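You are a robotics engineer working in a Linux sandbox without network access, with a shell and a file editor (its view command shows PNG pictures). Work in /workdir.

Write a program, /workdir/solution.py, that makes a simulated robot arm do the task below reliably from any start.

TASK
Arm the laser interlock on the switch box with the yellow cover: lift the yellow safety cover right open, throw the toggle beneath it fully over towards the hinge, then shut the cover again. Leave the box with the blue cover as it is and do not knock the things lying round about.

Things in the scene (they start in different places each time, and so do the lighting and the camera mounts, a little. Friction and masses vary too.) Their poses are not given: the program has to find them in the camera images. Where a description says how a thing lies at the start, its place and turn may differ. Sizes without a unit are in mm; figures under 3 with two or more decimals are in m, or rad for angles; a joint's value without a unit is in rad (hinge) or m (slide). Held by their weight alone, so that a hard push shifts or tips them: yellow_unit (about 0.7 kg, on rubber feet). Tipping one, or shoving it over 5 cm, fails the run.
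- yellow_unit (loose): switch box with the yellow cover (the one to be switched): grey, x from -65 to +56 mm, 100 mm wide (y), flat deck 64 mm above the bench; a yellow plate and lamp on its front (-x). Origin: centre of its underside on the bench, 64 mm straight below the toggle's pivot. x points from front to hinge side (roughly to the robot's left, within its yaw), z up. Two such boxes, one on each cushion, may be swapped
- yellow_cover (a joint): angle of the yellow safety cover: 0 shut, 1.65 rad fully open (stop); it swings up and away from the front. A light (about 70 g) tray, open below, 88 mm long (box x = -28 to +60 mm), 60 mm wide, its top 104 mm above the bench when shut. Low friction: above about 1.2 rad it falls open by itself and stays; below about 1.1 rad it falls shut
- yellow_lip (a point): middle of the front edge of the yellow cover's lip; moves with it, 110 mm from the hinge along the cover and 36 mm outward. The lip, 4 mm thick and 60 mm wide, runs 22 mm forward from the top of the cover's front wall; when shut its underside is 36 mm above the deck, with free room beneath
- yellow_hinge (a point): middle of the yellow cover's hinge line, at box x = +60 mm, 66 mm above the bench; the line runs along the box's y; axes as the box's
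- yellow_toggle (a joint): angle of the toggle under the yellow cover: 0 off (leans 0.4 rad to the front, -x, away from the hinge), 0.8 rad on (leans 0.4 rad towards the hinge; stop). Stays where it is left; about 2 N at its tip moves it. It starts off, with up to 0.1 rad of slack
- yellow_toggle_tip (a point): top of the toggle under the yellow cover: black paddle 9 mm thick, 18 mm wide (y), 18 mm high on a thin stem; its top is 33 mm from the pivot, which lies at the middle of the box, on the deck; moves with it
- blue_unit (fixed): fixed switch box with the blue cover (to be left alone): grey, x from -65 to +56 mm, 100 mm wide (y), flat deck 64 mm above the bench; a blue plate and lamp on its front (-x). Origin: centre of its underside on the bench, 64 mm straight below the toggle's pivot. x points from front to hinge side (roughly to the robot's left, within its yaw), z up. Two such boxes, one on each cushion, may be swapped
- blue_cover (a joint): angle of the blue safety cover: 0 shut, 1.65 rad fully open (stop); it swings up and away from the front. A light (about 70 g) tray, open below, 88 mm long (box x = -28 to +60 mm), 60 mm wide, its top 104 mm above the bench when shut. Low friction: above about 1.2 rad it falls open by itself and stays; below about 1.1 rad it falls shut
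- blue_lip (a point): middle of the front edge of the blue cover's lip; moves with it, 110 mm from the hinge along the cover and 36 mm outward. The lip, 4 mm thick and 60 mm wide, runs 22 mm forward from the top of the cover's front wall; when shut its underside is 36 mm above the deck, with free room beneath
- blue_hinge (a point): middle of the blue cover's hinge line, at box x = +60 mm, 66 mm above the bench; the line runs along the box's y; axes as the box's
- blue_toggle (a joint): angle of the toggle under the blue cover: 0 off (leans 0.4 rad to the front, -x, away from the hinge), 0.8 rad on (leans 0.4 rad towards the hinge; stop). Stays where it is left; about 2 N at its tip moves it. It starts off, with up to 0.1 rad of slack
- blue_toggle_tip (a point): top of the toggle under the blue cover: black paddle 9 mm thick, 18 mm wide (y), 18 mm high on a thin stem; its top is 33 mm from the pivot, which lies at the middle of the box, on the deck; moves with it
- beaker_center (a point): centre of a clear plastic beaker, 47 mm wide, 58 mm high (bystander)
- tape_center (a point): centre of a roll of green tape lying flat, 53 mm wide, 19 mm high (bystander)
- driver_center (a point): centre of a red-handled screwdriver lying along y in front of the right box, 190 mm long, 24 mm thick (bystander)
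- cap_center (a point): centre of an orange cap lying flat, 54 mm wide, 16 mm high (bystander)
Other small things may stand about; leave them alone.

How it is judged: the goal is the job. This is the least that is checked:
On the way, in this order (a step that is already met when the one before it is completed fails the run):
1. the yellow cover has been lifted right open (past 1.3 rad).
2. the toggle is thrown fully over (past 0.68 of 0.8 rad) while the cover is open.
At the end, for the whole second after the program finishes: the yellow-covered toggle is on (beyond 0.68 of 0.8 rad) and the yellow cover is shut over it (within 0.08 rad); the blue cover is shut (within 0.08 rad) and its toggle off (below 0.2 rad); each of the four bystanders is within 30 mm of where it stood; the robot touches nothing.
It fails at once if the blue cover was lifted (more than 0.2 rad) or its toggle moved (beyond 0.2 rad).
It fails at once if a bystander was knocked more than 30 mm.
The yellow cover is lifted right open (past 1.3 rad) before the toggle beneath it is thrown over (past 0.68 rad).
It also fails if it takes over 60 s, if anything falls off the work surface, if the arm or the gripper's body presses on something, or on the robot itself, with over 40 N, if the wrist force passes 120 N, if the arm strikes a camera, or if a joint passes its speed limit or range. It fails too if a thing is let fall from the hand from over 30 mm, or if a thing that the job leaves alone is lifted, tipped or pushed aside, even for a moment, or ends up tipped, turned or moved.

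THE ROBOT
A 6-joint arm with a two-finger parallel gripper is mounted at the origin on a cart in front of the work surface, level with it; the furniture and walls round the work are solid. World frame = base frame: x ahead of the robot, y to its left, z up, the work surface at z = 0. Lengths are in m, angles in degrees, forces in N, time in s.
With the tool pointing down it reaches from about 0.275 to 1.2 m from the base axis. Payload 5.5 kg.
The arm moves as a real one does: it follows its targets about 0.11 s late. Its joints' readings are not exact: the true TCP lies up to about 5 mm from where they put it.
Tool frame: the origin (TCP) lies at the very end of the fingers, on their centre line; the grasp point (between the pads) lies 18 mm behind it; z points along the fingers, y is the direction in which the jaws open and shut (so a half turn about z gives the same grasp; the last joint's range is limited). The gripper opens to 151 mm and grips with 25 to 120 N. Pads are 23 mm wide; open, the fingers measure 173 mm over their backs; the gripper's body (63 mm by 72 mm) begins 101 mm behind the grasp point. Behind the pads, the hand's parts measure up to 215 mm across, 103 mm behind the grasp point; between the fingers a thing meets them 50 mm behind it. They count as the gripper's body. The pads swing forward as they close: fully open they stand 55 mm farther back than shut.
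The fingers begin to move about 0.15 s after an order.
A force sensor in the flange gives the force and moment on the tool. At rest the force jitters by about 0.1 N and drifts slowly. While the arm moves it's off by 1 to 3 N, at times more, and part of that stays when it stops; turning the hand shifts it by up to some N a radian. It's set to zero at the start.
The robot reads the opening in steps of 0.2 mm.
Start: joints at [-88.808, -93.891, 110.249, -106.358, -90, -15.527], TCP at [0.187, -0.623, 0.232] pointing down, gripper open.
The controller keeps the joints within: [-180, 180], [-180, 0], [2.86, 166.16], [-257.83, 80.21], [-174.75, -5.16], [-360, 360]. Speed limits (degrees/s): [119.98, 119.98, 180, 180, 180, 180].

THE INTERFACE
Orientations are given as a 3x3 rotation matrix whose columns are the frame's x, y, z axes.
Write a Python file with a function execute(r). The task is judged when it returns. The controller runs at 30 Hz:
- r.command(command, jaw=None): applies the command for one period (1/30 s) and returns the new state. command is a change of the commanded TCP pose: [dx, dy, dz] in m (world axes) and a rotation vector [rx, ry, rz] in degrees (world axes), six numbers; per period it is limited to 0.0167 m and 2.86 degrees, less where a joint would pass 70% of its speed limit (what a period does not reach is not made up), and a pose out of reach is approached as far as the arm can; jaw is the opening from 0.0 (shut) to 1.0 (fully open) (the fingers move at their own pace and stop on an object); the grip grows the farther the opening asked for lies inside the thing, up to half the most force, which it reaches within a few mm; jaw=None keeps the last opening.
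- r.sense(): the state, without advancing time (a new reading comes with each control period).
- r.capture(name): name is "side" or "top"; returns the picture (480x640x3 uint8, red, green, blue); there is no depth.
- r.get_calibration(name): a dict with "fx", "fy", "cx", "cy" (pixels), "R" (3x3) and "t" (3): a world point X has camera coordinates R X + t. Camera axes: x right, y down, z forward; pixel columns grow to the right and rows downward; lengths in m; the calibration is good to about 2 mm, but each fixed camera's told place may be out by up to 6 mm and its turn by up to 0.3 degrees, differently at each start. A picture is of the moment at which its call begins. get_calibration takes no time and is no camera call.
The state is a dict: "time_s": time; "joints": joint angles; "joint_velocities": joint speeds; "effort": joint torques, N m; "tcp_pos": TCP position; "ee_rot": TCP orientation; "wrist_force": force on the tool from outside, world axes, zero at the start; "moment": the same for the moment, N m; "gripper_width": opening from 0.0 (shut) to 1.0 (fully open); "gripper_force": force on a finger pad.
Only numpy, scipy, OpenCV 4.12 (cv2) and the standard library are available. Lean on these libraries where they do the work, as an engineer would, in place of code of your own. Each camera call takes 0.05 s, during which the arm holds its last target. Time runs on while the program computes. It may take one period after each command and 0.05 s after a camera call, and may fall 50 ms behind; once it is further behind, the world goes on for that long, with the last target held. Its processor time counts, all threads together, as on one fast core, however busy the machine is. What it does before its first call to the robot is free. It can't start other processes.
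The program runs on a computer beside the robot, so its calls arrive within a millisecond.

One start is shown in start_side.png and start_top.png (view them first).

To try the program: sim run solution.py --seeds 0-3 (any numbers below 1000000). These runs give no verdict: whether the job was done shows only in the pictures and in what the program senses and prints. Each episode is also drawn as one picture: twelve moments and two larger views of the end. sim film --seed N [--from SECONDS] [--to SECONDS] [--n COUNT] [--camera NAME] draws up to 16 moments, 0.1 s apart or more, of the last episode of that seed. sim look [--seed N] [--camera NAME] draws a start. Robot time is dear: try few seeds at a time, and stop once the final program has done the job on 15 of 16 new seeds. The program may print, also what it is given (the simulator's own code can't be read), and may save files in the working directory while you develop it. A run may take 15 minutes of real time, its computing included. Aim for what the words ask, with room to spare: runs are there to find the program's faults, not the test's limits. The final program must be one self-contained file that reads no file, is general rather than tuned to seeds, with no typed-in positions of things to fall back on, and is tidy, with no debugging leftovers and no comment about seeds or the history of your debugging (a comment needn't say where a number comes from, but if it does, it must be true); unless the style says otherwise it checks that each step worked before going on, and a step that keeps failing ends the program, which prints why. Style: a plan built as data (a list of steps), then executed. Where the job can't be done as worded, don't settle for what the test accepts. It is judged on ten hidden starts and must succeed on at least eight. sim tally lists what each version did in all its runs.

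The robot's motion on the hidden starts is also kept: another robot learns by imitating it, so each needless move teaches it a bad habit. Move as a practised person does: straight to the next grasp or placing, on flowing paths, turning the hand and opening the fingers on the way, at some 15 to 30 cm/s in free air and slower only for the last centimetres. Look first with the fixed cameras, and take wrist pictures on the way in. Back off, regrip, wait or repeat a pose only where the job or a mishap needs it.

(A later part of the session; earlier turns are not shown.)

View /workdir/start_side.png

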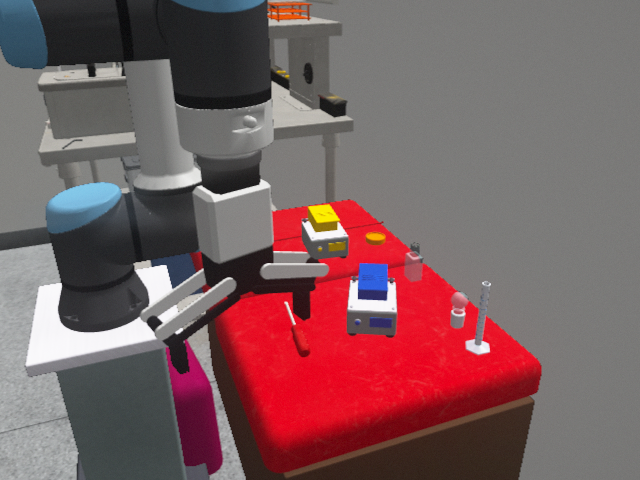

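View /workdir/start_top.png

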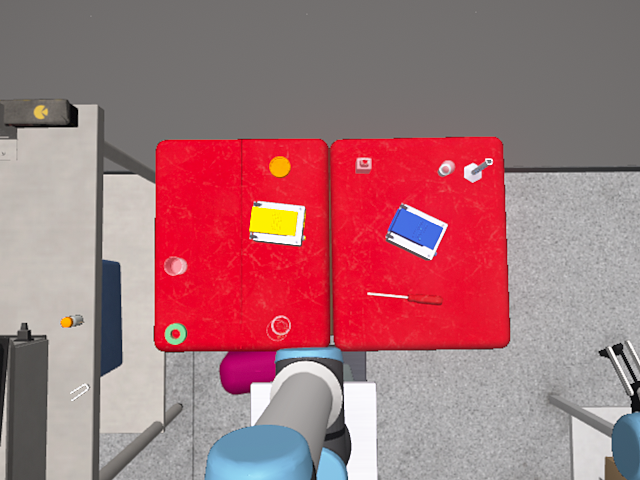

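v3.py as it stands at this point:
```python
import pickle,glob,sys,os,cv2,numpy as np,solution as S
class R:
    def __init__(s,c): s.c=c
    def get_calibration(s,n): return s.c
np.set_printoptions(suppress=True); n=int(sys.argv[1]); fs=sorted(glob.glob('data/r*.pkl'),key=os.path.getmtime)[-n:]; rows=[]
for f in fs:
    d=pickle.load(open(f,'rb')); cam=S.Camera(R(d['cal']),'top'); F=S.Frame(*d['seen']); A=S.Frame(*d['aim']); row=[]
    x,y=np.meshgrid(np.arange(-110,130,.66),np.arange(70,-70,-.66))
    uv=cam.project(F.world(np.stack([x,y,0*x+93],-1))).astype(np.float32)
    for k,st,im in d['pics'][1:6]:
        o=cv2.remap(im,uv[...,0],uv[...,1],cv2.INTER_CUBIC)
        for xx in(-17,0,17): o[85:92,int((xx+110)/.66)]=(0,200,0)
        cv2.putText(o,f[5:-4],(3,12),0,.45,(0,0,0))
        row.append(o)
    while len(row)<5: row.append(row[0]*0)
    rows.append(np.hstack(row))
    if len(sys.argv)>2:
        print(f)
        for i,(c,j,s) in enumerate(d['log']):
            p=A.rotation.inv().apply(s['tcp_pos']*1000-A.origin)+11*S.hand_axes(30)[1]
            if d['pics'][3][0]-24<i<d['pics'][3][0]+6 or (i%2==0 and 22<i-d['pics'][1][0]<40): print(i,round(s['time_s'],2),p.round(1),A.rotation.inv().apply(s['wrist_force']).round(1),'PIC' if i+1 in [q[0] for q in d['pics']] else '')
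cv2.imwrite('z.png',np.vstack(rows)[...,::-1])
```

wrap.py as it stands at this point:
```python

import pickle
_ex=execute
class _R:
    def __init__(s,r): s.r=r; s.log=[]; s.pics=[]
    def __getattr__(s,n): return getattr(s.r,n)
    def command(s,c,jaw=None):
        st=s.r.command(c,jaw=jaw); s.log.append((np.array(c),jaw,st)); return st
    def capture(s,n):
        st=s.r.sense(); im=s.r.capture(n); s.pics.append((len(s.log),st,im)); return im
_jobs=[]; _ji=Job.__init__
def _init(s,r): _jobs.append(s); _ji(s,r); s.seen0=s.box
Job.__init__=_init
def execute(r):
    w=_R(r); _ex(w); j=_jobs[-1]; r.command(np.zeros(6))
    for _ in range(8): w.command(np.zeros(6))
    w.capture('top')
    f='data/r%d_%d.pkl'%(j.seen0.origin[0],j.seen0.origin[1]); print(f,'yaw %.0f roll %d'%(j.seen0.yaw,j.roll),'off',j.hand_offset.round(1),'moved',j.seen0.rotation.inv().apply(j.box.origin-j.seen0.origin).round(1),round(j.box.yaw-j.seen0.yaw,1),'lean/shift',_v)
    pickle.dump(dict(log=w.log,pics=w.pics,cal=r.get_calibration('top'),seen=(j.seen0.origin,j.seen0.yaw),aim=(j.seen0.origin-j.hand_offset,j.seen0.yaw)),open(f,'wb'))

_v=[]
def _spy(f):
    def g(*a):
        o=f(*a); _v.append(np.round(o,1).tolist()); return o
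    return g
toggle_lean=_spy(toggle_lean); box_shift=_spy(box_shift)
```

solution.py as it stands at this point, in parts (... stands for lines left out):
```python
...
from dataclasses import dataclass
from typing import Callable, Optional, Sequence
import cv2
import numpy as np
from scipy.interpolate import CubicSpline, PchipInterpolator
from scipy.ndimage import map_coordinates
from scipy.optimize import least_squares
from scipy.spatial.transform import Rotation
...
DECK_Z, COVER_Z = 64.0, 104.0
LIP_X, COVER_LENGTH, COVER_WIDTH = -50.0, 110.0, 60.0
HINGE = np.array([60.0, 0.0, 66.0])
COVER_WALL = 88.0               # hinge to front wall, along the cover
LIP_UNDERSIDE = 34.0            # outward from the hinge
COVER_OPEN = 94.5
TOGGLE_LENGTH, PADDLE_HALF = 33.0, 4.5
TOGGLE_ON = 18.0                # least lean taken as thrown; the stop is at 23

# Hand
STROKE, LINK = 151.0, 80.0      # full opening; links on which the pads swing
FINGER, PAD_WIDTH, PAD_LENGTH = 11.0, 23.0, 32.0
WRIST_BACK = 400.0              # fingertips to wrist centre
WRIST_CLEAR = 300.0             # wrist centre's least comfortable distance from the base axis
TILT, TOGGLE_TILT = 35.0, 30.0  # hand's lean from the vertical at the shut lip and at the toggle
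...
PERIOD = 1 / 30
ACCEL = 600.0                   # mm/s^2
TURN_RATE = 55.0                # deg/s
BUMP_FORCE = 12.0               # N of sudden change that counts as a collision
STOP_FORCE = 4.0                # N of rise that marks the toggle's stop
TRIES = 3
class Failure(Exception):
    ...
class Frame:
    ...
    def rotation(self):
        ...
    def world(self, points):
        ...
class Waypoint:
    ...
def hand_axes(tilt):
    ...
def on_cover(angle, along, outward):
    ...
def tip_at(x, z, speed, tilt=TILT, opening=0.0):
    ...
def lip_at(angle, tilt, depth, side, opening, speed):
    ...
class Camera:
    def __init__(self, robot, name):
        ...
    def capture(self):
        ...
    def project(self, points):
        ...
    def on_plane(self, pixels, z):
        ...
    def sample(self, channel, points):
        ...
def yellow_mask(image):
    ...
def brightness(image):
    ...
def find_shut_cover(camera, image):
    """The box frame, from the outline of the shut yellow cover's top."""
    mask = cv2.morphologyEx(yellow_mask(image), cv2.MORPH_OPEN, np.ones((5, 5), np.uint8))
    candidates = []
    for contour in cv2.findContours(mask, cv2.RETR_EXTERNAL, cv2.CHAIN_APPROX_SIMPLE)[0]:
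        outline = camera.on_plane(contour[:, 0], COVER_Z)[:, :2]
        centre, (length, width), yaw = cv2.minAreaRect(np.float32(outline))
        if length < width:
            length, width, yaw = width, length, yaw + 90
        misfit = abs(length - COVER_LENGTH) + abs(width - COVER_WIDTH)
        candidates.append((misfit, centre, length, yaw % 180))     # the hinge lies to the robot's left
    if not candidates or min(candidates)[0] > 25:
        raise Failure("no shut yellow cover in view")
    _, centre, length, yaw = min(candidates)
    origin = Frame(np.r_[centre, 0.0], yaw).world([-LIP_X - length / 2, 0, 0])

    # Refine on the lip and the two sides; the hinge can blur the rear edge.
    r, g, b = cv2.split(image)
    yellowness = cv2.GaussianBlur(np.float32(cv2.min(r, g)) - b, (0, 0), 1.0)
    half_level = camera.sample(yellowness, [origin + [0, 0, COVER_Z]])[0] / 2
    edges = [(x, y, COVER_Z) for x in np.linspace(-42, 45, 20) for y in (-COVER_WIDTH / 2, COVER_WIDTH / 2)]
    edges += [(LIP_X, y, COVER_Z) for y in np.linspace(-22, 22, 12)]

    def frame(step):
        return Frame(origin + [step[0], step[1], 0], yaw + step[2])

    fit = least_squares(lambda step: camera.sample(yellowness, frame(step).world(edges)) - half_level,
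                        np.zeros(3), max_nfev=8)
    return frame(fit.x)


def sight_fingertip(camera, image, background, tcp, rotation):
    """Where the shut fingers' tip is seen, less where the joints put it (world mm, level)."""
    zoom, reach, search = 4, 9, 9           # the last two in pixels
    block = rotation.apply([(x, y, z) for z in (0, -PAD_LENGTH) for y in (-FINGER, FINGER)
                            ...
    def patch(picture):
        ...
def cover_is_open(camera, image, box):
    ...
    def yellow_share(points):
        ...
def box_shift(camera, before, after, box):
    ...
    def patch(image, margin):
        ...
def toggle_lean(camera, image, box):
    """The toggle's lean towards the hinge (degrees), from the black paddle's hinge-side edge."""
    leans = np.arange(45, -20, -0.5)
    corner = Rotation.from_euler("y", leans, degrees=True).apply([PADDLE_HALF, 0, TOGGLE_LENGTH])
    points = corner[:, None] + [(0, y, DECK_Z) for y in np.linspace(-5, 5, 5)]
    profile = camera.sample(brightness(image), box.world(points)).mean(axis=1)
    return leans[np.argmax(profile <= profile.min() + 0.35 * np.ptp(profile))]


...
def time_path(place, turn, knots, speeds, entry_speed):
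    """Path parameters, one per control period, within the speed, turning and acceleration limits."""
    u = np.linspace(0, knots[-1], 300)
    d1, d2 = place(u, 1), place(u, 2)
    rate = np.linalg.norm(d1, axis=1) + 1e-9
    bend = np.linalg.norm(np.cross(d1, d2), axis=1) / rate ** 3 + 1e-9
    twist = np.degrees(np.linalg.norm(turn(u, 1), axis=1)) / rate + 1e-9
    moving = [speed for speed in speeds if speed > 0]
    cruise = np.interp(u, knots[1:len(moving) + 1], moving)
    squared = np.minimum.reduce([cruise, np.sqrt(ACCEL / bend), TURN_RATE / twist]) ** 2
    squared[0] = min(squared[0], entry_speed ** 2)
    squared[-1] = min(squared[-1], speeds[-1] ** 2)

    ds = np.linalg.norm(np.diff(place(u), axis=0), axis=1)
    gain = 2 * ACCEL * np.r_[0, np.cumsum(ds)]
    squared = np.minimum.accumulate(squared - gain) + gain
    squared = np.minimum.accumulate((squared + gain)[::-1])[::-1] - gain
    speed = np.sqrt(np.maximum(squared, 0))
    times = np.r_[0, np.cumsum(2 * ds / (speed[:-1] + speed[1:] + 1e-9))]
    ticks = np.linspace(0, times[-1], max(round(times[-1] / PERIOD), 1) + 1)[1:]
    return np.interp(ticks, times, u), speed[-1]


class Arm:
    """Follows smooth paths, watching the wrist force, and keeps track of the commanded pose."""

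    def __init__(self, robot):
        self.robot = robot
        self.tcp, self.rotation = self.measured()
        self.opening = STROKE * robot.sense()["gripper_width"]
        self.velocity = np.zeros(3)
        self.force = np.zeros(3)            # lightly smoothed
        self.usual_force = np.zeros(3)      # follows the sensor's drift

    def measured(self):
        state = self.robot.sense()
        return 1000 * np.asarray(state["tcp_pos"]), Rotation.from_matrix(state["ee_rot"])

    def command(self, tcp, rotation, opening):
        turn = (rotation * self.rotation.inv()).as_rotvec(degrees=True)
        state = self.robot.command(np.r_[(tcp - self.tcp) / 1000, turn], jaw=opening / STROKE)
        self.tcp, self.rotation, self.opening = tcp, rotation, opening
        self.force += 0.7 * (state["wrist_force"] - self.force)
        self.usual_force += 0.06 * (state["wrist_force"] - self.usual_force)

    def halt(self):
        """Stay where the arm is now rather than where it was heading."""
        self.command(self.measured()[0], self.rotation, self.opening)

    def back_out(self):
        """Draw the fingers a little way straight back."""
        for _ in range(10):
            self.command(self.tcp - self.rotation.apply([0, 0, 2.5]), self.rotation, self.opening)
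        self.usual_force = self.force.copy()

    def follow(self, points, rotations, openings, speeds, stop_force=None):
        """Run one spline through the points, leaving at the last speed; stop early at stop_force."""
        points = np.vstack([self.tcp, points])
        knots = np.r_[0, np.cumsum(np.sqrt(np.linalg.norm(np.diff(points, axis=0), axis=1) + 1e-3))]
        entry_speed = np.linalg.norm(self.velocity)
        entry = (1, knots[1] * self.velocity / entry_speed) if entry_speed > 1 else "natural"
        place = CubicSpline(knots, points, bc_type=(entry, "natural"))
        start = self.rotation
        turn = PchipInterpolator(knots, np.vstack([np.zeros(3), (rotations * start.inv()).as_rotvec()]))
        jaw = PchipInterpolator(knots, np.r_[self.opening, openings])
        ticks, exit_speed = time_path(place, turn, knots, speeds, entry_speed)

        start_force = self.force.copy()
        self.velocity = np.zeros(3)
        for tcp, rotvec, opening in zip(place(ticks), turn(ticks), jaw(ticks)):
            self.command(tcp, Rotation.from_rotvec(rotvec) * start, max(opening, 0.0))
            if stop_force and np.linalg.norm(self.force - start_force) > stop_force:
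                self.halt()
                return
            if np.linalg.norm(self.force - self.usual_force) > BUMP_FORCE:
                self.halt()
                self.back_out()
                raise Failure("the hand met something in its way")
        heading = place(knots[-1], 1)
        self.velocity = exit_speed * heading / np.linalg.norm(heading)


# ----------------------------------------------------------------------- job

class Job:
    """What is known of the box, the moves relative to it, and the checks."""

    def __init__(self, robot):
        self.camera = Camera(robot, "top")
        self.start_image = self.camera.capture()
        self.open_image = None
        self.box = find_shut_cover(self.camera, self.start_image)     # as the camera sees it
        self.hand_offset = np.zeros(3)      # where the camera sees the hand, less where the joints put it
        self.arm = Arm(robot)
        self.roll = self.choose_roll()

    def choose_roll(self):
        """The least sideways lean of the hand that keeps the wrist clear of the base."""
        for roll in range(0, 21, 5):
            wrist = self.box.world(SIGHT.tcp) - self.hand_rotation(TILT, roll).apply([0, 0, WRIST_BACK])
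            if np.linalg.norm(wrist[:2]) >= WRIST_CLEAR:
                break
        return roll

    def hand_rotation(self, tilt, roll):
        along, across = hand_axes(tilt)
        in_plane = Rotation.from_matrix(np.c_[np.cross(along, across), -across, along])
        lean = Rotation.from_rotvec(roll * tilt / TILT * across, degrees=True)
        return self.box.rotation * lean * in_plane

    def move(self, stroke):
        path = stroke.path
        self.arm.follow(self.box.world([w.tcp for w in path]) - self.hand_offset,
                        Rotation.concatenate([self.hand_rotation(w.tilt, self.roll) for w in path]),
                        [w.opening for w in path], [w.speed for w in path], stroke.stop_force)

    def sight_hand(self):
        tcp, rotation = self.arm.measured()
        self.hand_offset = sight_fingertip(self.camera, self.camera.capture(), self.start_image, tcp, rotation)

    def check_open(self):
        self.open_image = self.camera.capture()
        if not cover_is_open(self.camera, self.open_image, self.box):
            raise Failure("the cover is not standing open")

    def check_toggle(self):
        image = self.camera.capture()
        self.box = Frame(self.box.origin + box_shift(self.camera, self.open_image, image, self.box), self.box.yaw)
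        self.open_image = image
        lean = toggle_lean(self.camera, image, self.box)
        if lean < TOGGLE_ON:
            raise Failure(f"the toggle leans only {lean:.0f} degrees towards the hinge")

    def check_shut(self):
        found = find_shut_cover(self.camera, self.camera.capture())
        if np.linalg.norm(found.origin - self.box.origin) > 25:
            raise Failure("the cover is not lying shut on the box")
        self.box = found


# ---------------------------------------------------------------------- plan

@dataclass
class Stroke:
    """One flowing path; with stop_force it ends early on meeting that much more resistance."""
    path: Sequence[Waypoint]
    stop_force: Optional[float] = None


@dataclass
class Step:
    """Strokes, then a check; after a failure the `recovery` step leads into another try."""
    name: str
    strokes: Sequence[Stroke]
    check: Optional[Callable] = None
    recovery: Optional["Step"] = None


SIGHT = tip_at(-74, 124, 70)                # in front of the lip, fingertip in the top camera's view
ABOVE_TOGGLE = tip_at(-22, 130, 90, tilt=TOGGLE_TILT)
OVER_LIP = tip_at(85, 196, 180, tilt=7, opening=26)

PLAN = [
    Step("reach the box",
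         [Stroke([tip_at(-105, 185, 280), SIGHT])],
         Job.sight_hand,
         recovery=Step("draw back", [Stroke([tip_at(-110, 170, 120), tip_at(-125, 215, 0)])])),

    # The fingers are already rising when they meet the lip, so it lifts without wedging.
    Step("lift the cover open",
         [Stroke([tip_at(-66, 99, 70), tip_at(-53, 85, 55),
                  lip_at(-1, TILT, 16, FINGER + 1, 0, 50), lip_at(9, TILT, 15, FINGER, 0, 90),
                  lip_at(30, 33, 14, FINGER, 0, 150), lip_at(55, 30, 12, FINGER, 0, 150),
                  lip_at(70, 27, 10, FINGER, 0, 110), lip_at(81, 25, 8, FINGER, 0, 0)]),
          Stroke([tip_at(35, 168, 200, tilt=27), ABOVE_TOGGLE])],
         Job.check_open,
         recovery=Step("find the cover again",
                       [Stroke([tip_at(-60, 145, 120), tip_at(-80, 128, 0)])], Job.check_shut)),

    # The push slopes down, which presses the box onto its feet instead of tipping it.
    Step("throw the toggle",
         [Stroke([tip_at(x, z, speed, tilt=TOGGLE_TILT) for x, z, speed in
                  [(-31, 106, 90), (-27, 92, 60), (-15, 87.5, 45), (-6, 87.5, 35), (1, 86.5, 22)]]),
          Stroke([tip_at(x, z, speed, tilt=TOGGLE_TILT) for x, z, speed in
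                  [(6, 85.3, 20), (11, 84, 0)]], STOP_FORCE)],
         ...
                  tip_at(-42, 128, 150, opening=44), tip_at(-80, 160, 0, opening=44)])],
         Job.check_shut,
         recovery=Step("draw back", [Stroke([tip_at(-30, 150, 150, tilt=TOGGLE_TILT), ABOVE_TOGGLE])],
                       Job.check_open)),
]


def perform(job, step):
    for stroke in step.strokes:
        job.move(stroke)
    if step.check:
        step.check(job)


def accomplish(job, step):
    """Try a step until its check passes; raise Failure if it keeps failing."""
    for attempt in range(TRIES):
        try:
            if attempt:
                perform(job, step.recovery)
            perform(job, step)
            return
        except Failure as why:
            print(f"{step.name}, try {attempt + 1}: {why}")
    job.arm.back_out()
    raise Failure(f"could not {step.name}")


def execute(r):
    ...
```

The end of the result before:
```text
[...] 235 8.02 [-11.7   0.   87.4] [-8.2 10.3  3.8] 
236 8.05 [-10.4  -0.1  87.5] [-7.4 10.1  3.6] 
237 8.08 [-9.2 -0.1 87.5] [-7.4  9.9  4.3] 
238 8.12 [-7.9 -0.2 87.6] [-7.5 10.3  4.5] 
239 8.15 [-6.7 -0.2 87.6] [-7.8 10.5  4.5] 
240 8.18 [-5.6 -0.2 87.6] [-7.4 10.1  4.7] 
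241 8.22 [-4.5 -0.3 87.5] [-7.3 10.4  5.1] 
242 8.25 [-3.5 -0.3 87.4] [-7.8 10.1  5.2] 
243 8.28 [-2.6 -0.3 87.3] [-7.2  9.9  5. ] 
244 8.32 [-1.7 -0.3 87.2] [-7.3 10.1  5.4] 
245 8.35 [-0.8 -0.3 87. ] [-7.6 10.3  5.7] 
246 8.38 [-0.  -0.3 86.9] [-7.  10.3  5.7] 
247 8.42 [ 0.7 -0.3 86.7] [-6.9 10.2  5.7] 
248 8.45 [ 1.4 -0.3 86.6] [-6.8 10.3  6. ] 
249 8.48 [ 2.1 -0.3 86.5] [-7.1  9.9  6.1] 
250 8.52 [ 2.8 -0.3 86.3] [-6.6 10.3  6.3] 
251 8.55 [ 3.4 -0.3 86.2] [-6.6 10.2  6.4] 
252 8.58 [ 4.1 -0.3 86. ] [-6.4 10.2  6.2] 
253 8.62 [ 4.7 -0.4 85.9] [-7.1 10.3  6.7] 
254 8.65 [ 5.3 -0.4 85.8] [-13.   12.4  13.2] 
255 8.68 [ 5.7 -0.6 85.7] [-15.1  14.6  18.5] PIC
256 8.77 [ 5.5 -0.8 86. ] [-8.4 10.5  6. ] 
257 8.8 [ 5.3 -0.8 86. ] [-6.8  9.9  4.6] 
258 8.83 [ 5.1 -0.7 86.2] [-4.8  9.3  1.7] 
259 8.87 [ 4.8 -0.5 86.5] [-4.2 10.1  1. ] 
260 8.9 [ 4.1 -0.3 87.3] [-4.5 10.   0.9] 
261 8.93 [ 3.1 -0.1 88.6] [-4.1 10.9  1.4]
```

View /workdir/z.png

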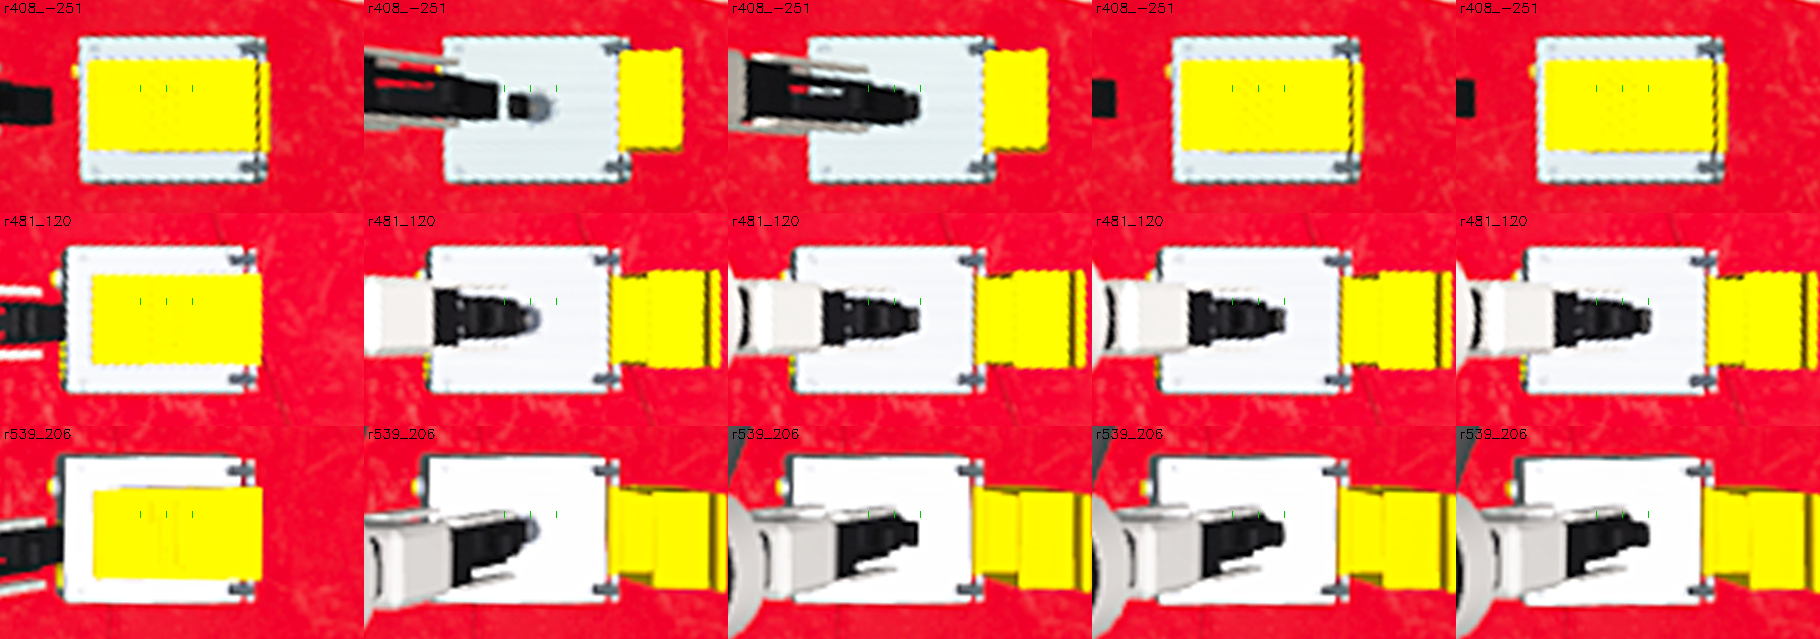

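```bash
cd /workdir; cat > edit.py <<'E'
s=open('solution.py').read()
def rep(a,b):
    global s
    assert s.count(a)==1,a
    s=s.replace(a,b)
rep('''    # Refine on the lip and the two sides; the hinge can blur the rear edge.
''','''    # Refine on the lip and the two sides (the hinge can blur the rear edge); glare shifts all three inwards.
''')
rep('''    edges += [(LIP_X, y, COVER_Z) for y in np.linspace(-22, 22, 12)]
''','''    inward = [(0, -np.sign(y), 0) for _, y, _ in edges] + [(1, 0, 0)] * 12
    edges += [(LIP_X, y, COVER_Z) for y in np.linspace(-22, 22, 12)]
    edges, inward = np.array(edges), np.array(inward)
''')
rep('''    fit = least_squares(lambda step: camera.sample(yellowness, frame(step).world(edges)) - half_level,
                        np.zeros(3), max_nfev=8)
    return frame(fit.x)
''','''    def residual(step):
        return camera.sample(yellowness, frame(step).world(edges + step[3] * inward)) - half_level

    return frame(least_squares(residual, np.zeros(4), max_nfev=8).x)
''')
rep("0.35 * np.ptp(profile)","0.45 * np.ptp(profile)")
rep("TOGGLE_ON = 18.0                # least lean taken as thrown; the stop is at 23\n","LEAN_AT_STOP = 13.0             # least lean seen that confirms a felt stop (at 23; a pixel is 4)\nLEAN_ALONE = 19.0               # least lean seen that is trusted when no stop was felt\n")
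rep('''        """Stay where the arm is now rather than where it was heading."""
        self.command(self.measured()[0], self.rotation, self.opening)
''','''        """Stop just short of where the arm is now, rather than where it was heading."""
        tcp = self.measured()[0]
        ahead = self.tcp - tcp
        self.command(tcp - ahead / max(np.linalg.norm(ahead), 1.0), self.rotation, self.opening)
''')
rep('''leaving at the last speed; stop early at stop_force."""''','''leaving at the last speed; True if stop_force ended it."""''')
rep('''                self.halt()
                return
''','''                self.halt()
                return True
''')
rep('''np.linalg.norm(heading)
''','''np.linalg.norm(heading)
        return False
''')
rep('''        self.arm.follow(self.box.world([w.tcp for w in path]) - self.hand_offset,
                        Rotation.concatenate([self.hand_rotation(w.tilt, self.roll) for w in path]),
                        [w.opening for w in path], [w.speed for w in path], stroke.stop_force)
''','''        self.felt_stop = self.arm.follow(
            self.box.world([w.tcp for w in path]) - self.hand_offset,
            Rotation.concatenate([self.hand_rotation(w.tilt, self.roll) for w in path]),
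            [w.opening for w in path], [w.speed for w in path], stroke.stop_force)
''')
rep("        self.arm = Arm(robot)\n","        self.felt_stop = False\n        self.arm = Arm(robot)\n")
rep("if lean < TOGGLE_ON:","if lean < (LEAN_AT_STOP if self.felt_stop else LEAN_ALONE):")
rep('''tip_at(-53, 85, 55),
                  lip_at(-1, TILT, 16, FINGER + 1, 0, 50), lip_at(9, TILT, 15, FINGER, 0, 90),
                  lip_at(30, 33, 14, FINGER, 0, 150), lip_at(55, 30, 12, FINGER, 0, 150),''','''tip_at(-55, 85, 55), tip_at(-45, 85.5, 50),
                  lip_at(3, TILT, 12.5, FINGER, 0, 65), lip_at(12, TILT, 12.5, FINGER, 0, 110),
                  lip_at(30, 33, 12, FINGER, 0, 150), lip_at(55, 30, 11, FINGER, 0, 150),''')
rep("(1, 86.5, 22)","(1, 86.5, 20)")
rep("(6, 85.3, 20)","(4, 85.8, 14)")
open('solution.py','w').write(s)
E
python3 edit.py; sed -i "s/'lean\/shift',_v/'lean\/shift',_v,_fs/" wrap.py; cat >> wrap.py <<'E'
_fs=[]; _ct=PLAN[2].check
def _c(j): _fs.append(j.felt_stop); _ct(j)
PLAN[2].check=_c
E
cat > v4.py <<'E'
import pickle,glob,sys,os,numpy as np,solution as S
np.set_printoptions(suppress=True)
for f in sorted(glob.glob('data/r*.pkl'),key=os.path.getmtime)[-int(sys.argv[1]):]:
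    d=pickle.load(open(f,'rb')); A=S.Frame(*d['aim']); k=[p[0] for p in d['pics']]; L=d['log']
    F=A.rotation.inv().apply([l[2]['wrist_force'] for l in L]); P=A.rotation.inv().apply(np.array([l[2]['tcp_pos'] for l in L])*1000-A.origin)+11*S.hand_axes(30)[1]
    J=np.array([l[2]['joints'] for l in L]); T=np.array([l[2]['time_s'] for l in L])
    h=F[k[1]+18:k[1]+45]-F[k[1]+5:k[1]+18].mean(0); t=F[k[2]+18:k[3]+1]-F[k[2]+8:k[2]+18].mean(0); n=np.linalg.norm(t,axis=1)
    c=F[k[3]+10:]; c=np.linalg.norm(c[4:]-c[:-4],axis=1)
    print(f[5:-4],'hook',h[:,0].min().round(1),'first x',P[k[2]+18+np.argmax(n>2)][0].round(1),'stop',P[k[3]-1].round(1),'peak',n.max().round(1),'close',c.max().round(1),'q2',J[:,1].min().round(),'q3',J[:,2].max().round(),'gaps',np.diff(T)[np.diff(T)>.04].round(2))
E
cat solution.py wrap.py > dev.py; sim run dev.py --seeds 2-7 | grep -v drawn; python3 v3.py 6; python3 v4.py 6
```

View /workdir/z.png

```text
seed 2: ran (14.4 s)
  peaks (forces smoothed over 0.04 s; joint_speed as a share of its limit): {'wrist_N': 9.66, 'joint_speed': 0.51}
  printed:
    Interlock armed: toggle on, cover shut.
    data/r480_119.pkl yaw 70 roll 0 off [ 4.2  5.2 -0. ] moved [ 0.9 -0.3  0. ] -0.2 lean/shift [[0.6, 0.3, 0.0], 20.5] [True]
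seed 3: ran (13.47 s)
  peaks (forces smoothed over 0.04 s; joint_speed as a share of its limit): {'wrist_N': 8.17, 'joint_speed': 0.25}
  printed:
    Interlock armed: toggle on, cover shut.
    data/r583_-363.pkl yaw 87 roll 0 off [ 2.9 -4.2  0. ] moved [ 0.9 -0.1  0. ] 0.2 lean/shift [[0.0, 0.5, 0.0], 21.0] [True]
seed 4: ran (14.63 s)
  peaks (forces smoothed over 0.04 s; joint_speed as a share of its limit): {'wrist_N': 10.43, 'joint_speed': 0.4}
  printed:
    Interlock armed: toggle on, cover shut.
    data/r567_175.pkl yaw 67 roll 0 off [-5.   5.8  0. ] moved [ 0.6 -0.2  0. ] -0.1 lean/shift [[0.2, 0.5, 0.0], 20.0] [True]
seed 5: ran (13.07 s)
  peaks (forces smoothed over 0.04 s; joint_speed as a share of its limit): {'wrist_N': 9.91, 'joint_speed': 0.29}
  printed:
    Interlock armed: toggle on, cover shut.
    data/r403_-334.pkl yaw 77 roll 0 off [0.6 2.9 0. ] moved [-0. -0.  0.] -0.0 lean/shift [[0.0, 0.0, 0.0], 23.0] [True]
seed 6: ran (14.73 s)
  peaks (forces smoothed over 0.04 s; joint_speed as a share of its limit): {'wrist_N': 9.51, 'joint_speed': 0.44}
  printed:
    Interlock armed: toggle on, cover shut.
    data/r507_208.pkl yaw 82 roll 0 off [-2.4  1.7  0. ] moved [ 0.9 -0.3  0. ] -0.1 lean/shift [[0.6, 0.4, 0.0], 21.5] [True]
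seed 7: ran (12.73 s)
  peaks (forces smoothed over 0.04 s; joint_speed as a share of its limit): {'wrist_N': 13.21, 'joint_speed': 0.4}
  printed:
    Interlock armed: toggle on, cover shut.
    data/r442_-352.pkl yaw 42 roll 0 off [ 1.7 -0.   0. ] moved [ 0.3 -0.2  0. ] 0.2 lean/shift [[0.0, 0.0, 0.0], 21.0] [True]
6 run
r583_-363 hook -2.2 first x -15.8 stop [ 4.9 -0.3 85.9] peak 9.1 close 2.8 q2 -94.0 q3 116.0 gaps [0.08 0.08 0.08 0.12]
r403_-334 hook -2.3 first x -12.8 stop [ 5.3 -0.3 85.7] peak 10.9 close 3.3 q2 -110.0 q3 129.0 gaps [0.08 0.08 0.08 0.12]
r567_175 hook -0.9 first x -11.4 stop [ 6.5 -0.5 85.6] peak 11.5 close 3.0 q2 -115.0 q3 141.0 gaps [0.08 0.08 0.08 0.12]
r480_119 hook -1.8 first x -11.3 stop [ 7.2 -0.5 85.3] peak 10.9 close 2.9 q2 -117.0 q3 144.0 gaps [0.08 0.08 0.08 0.12]
r442_-352 hook -3.7 first x -15.6 stop [ 5.1 -0.6 85.8] peak 15.4 close 3.1 q2 -101.0 q3 129.0 gaps [0.08 0.08 0.08 0.12]
r507_208 hook -2.2 first x -12.7 stop [ 7.2 -0.5 85.3] peak 11.1 close 2.7 q2 -112.0 q3 139.0 gaps [0.08 0.08 0.08 0.12]
```

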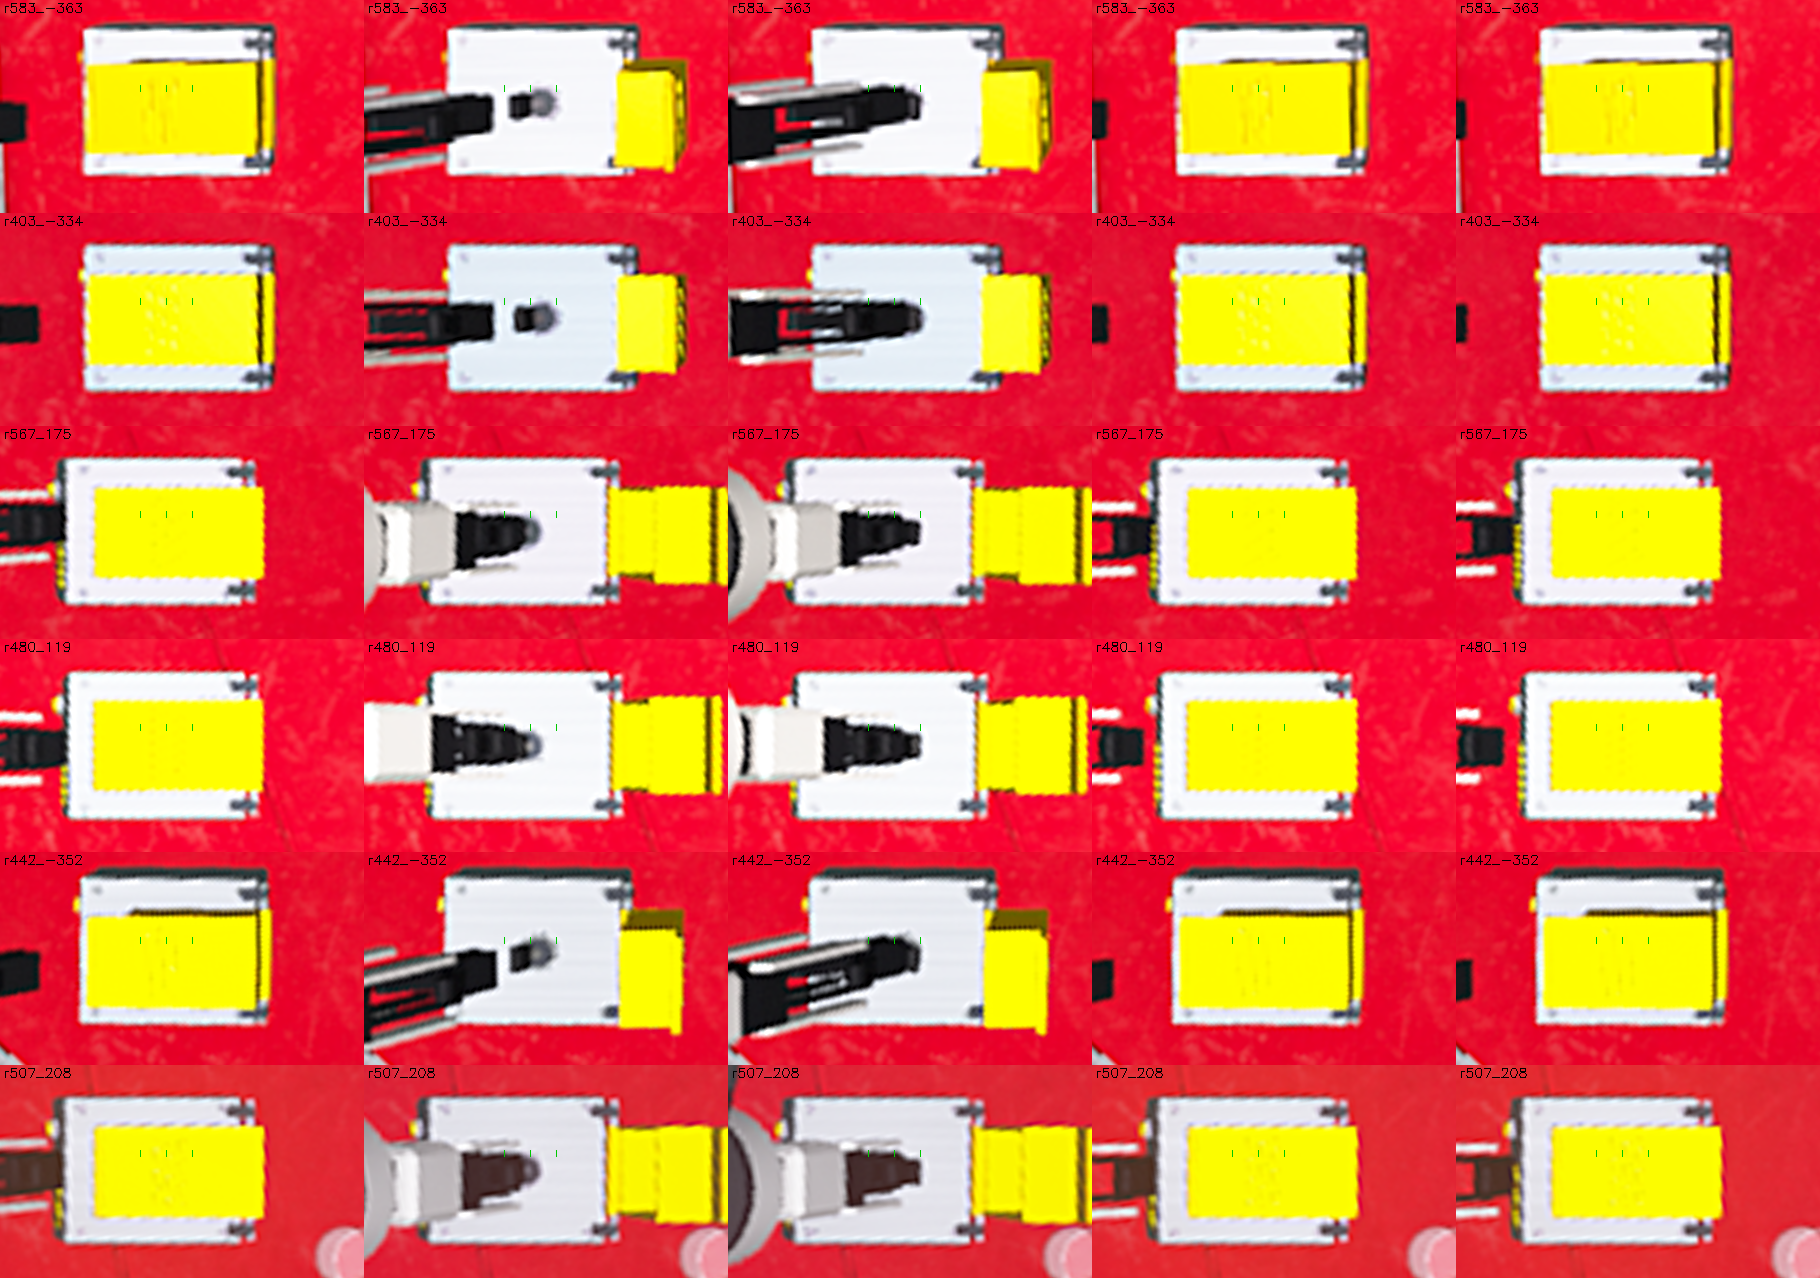

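```bash
cd /workdir; sim film --seed 7 --from 2.8 --to 12.4 --n 16 --camera side; sim film --seed 5 --from 8.9 --to 11.9 --n 16 --camera side
```

```text
picture: /workdir/pics/part_0_7.png
picture: /workdir/pics/part_1_5.png
```

View /workdir/pics/part_0_7.png

View /workdir/pics/part_1_5.png

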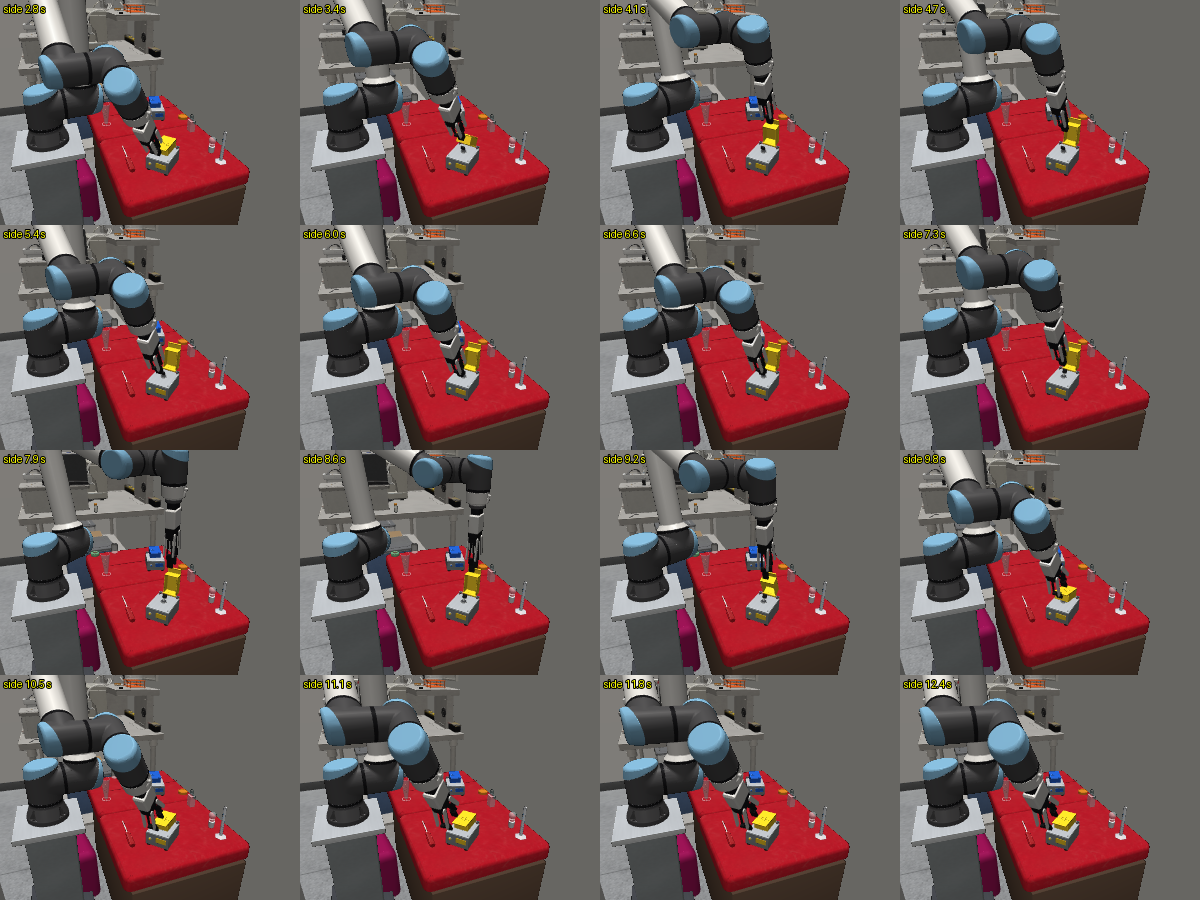

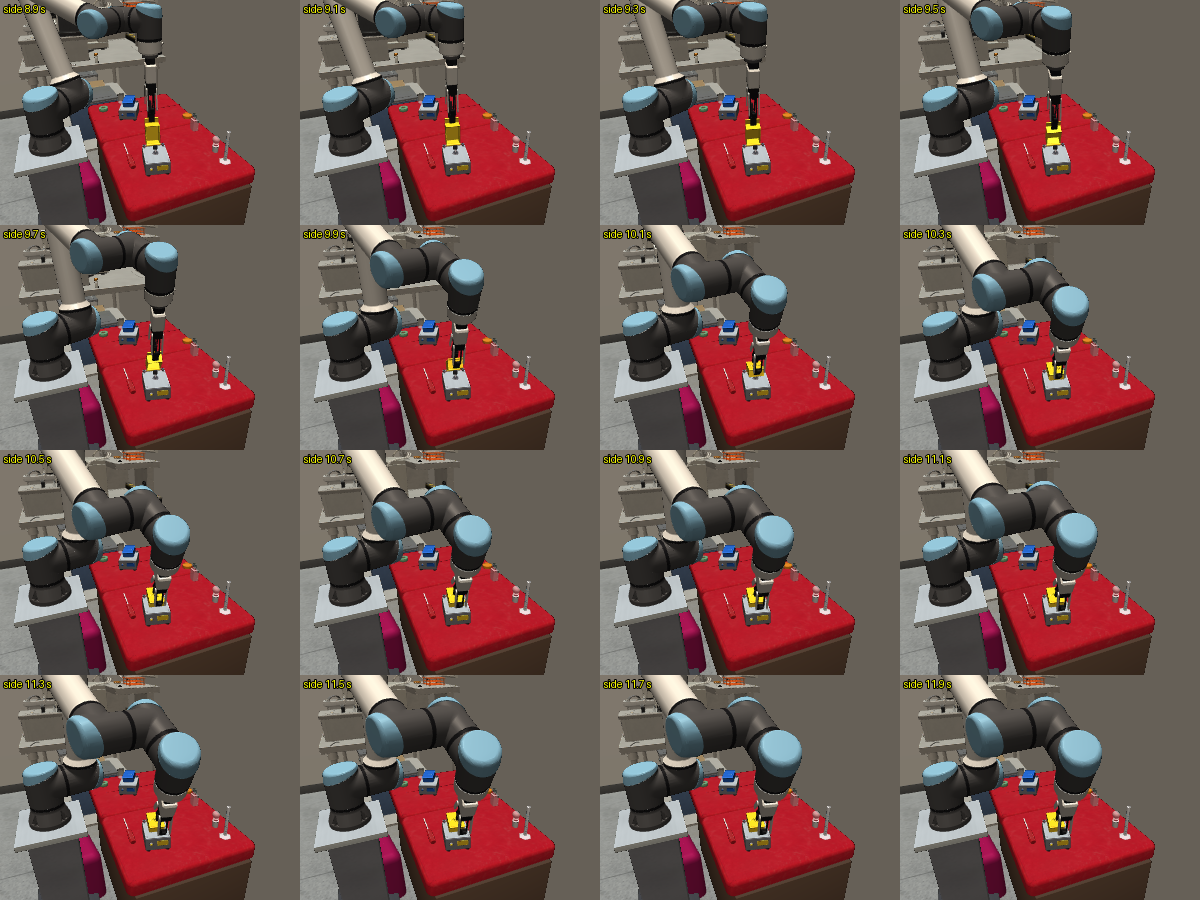

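```bash
cd /workdir; cat > edit.py <<'E'
s=open('solution.py').read()
def rep(a,b):
    global s
    assert s.count(a)==1,a
    s=s.replace(a,b)
rep('''        self.box = found
''','''        self.box = found

    def look_again(self):
        self.check_shut()
        self.sight_hand()
''')
a=s.index("SIGHT = tip_at"); b=s.index("def perform")
s=s[:a]+'''SIGHT = tip_at(-86, 134, 90)        # in front of the box, with the fingertip in the top camera's view

PLAN = [
    Step("reach the box",
         [Stroke([tip_at(-122, 188, 280), SIGHT])],
         Job.sight_hand,
         recovery=Step("draw back", [Stroke([tip_at(-110, 170, 120), tip_at(-140, 210, 0)])])),

    # The fingers are already rising when they meet the lip, so it lifts without wedging.
    Step("lift the cover open",
         [Stroke([tip_at(-68, 100, 90), tip_at(-55, 85, 55), tip_at(-45, 85.5, 50),
                  lip_at(3, TILT, 12.5, FINGER, 0, 65), lip_at(12, TILT, 12.5, FINGER, 0, 110),
                  lip_at(30, 33, 12, FINGER, 0, 150), lip_at(55, 30, 11, FINGER, 0, 150),
                  lip_at(70, 27, 10, FINGER, 0, 110), lip_at(81, 25, 8, FINGER, 0, 0)]),
          Stroke([tip_at(35, 168, 200, tilt=27), tip_at(-22, 130, 90, tilt=TOGGLE_TILT)])],
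         Job.check_open,
         recovery=Step("find the cover again",
                       [Stroke([tip_at(-60, 145, 120), tip_at(-90, 134, 0)])], Job.look_again)),

    # The push slopes down, which presses the box onto its feet instead of tipping it.
    Step("throw the toggle",
         [Stroke([tip_at(x, z, speed, tilt=TOGGLE_TILT) for x, z, speed in
                  [(-31, 106, 90), (-27, 92, 60), (-15, 87.5, 45), (-6, 87.5, 35), (1, 86.5, 20)]]),
          Stroke([tip_at(x, z, speed, tilt=TOGGLE_TILT) for x, z, speed in
                  [(4, 85.8, 14), (12, 84, 0)]], STOP_FORCE)],
         Job.check_toggle,
         recovery=Step("draw back", [Stroke([tip_at(-8, 106, 80, tilt=TOGGLE_TILT),
                                             tip_at(-25, 120, 0, tilt=TOGGLE_TILT)])])),

    Step("rise from the toggle",
         [Stroke([tip_at(1, 105, 150, tilt=TOGGLE_TILT), tip_at(25, 165, 200, tilt=20, opening=12)])]),

    # The far finger draws the lip past its balance; the near one catches it and lets it down.
    Step("shut the cover",
         [Stroke([tip_at(85, 196, 180, tilt=7, opening=26),
                  lip_at(COVER_OPEN, 0, -10, 0, 26, 80), lip_at(COVER_OPEN, 0, 11, -2, 26, 0)]),
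          Stroke([lip_at(80, 4, 12, -2, 26, 110), lip_at(60, 12, 13, -6, 26, 120),
                  lip_at(38, 22, 14, -15, 30, 140), lip_at(17, 31, 14, -20, 40, 110),
                  lip_at(1, TILT, 14, -22, 44, 50), tip_at(-16, 121, 70, opening=44),
                  tip_at(-42, 128, 150, opening=44), tip_at(-80, 160, 0, opening=44)])],
         Job.check_shut,
         recovery=Step("face the cover again",
                       [Stroke([tip_at(-40, 180, 150, opening=26), tip_at(-5, 190, 0, tilt=25, opening=26)])],
                       Job.check_open)),
]


'''+s[b:]
rep("            if attempt:\n","            if attempt and step.recovery:\n")
open('solution.py','w').write(s)
E
python3 edit.py; sed -i 's/for k in (\[\[q\] for q in p.strokes\] if .tog. not in p.name else \[p.strokes\])/for k in [p.strokes]/' dry.py; python3 dry.py; cp z.png z0.png
cat > fault.py <<'E'
WRIST_CLEAR=900
_mv=Job.move; _n={}
def _m(j,st):
    k=[(i,q) for i,p in enumerate(PLAN) for q,t in enumerate(p.strokes) if t is st]
    k=k[0] if k else None; _n[k]=_n.get(k,0)+1; o=j.hand_offset
    if k==(1,0) and _n[k]==1: j.hand_offset=o+j.box.rotation.apply([22,0,0])
    if k in((4,0),(4,1)) and _n[k]==1: j.hand_offset=o+j.box.rotation.apply([0,0,-22])
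    _mv(j,st); j.hand_offset=o
Job.move=_m
E
cat solution.py wrap.py fault.py > devf.py; sim run devf.py --seeds 11; python3 v3.py 1; python3 v4.py 1
```

View /workdir/z0.png

```text
0.028963565826416016 Frame(origin=array([459.4567787 ,  43.72028586,   0.        ]), yaw=np.float64(61.247262447924854)) 0
wrist [ 303.39059224 -240.71857966  455.35147692] [ 303.39059224 -240.71857966  455.35147692]
reach the box z 128.0 232.0 2.7666666666666666 0.2811607342532569 33.98929259062858
lift the cover open z 78.0 168.0 3.3333333333333335 0.1998315621514189 14.21684478492201
throw the toggle z 78.0 122.0 2.066666666666667 0.0899220557502839 1.9706770448619065e-13
rise from the toggle z 79.0 159.0 0.6666666666666666 0.1943232739659895 42.27724301415152
shut the cover z 99.0 194.0 3.7 0.1777998756682448 42.54638600033132
seed 11: ran (23.08 s)
  peaks (forces smoothed over 0.04 s; joint_speed as a share of its limit): {'wrist_N': 13.2, 'joint_speed': 0.43}
  printed:
    lift the cover open, try 1: the cover is not standing open
    shut the cover, try 1: no shut yellow cover in view
    Interlock armed: toggle on, cover shut.
    data/r459_43.pkl yaw 61 roll 20 off [-7.9  1.1  0. ] moved [ 0. -0.  0.] -0.0 lean/shift [[0.0, 0.0, 0.0], 20.0] [True]
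seed 11 drawn, picture: /workdir/pics/film_28_11.png
1 run
r459_43 hook -0.9 first x -72.7 stop [-86.    0.3 135.4] peak 1.9 close 15.8 q2 -110.0 q3 134.0 gaps [0.08 0.08 0.13 0.08 0.08 0.08 0.08 0.12]
```

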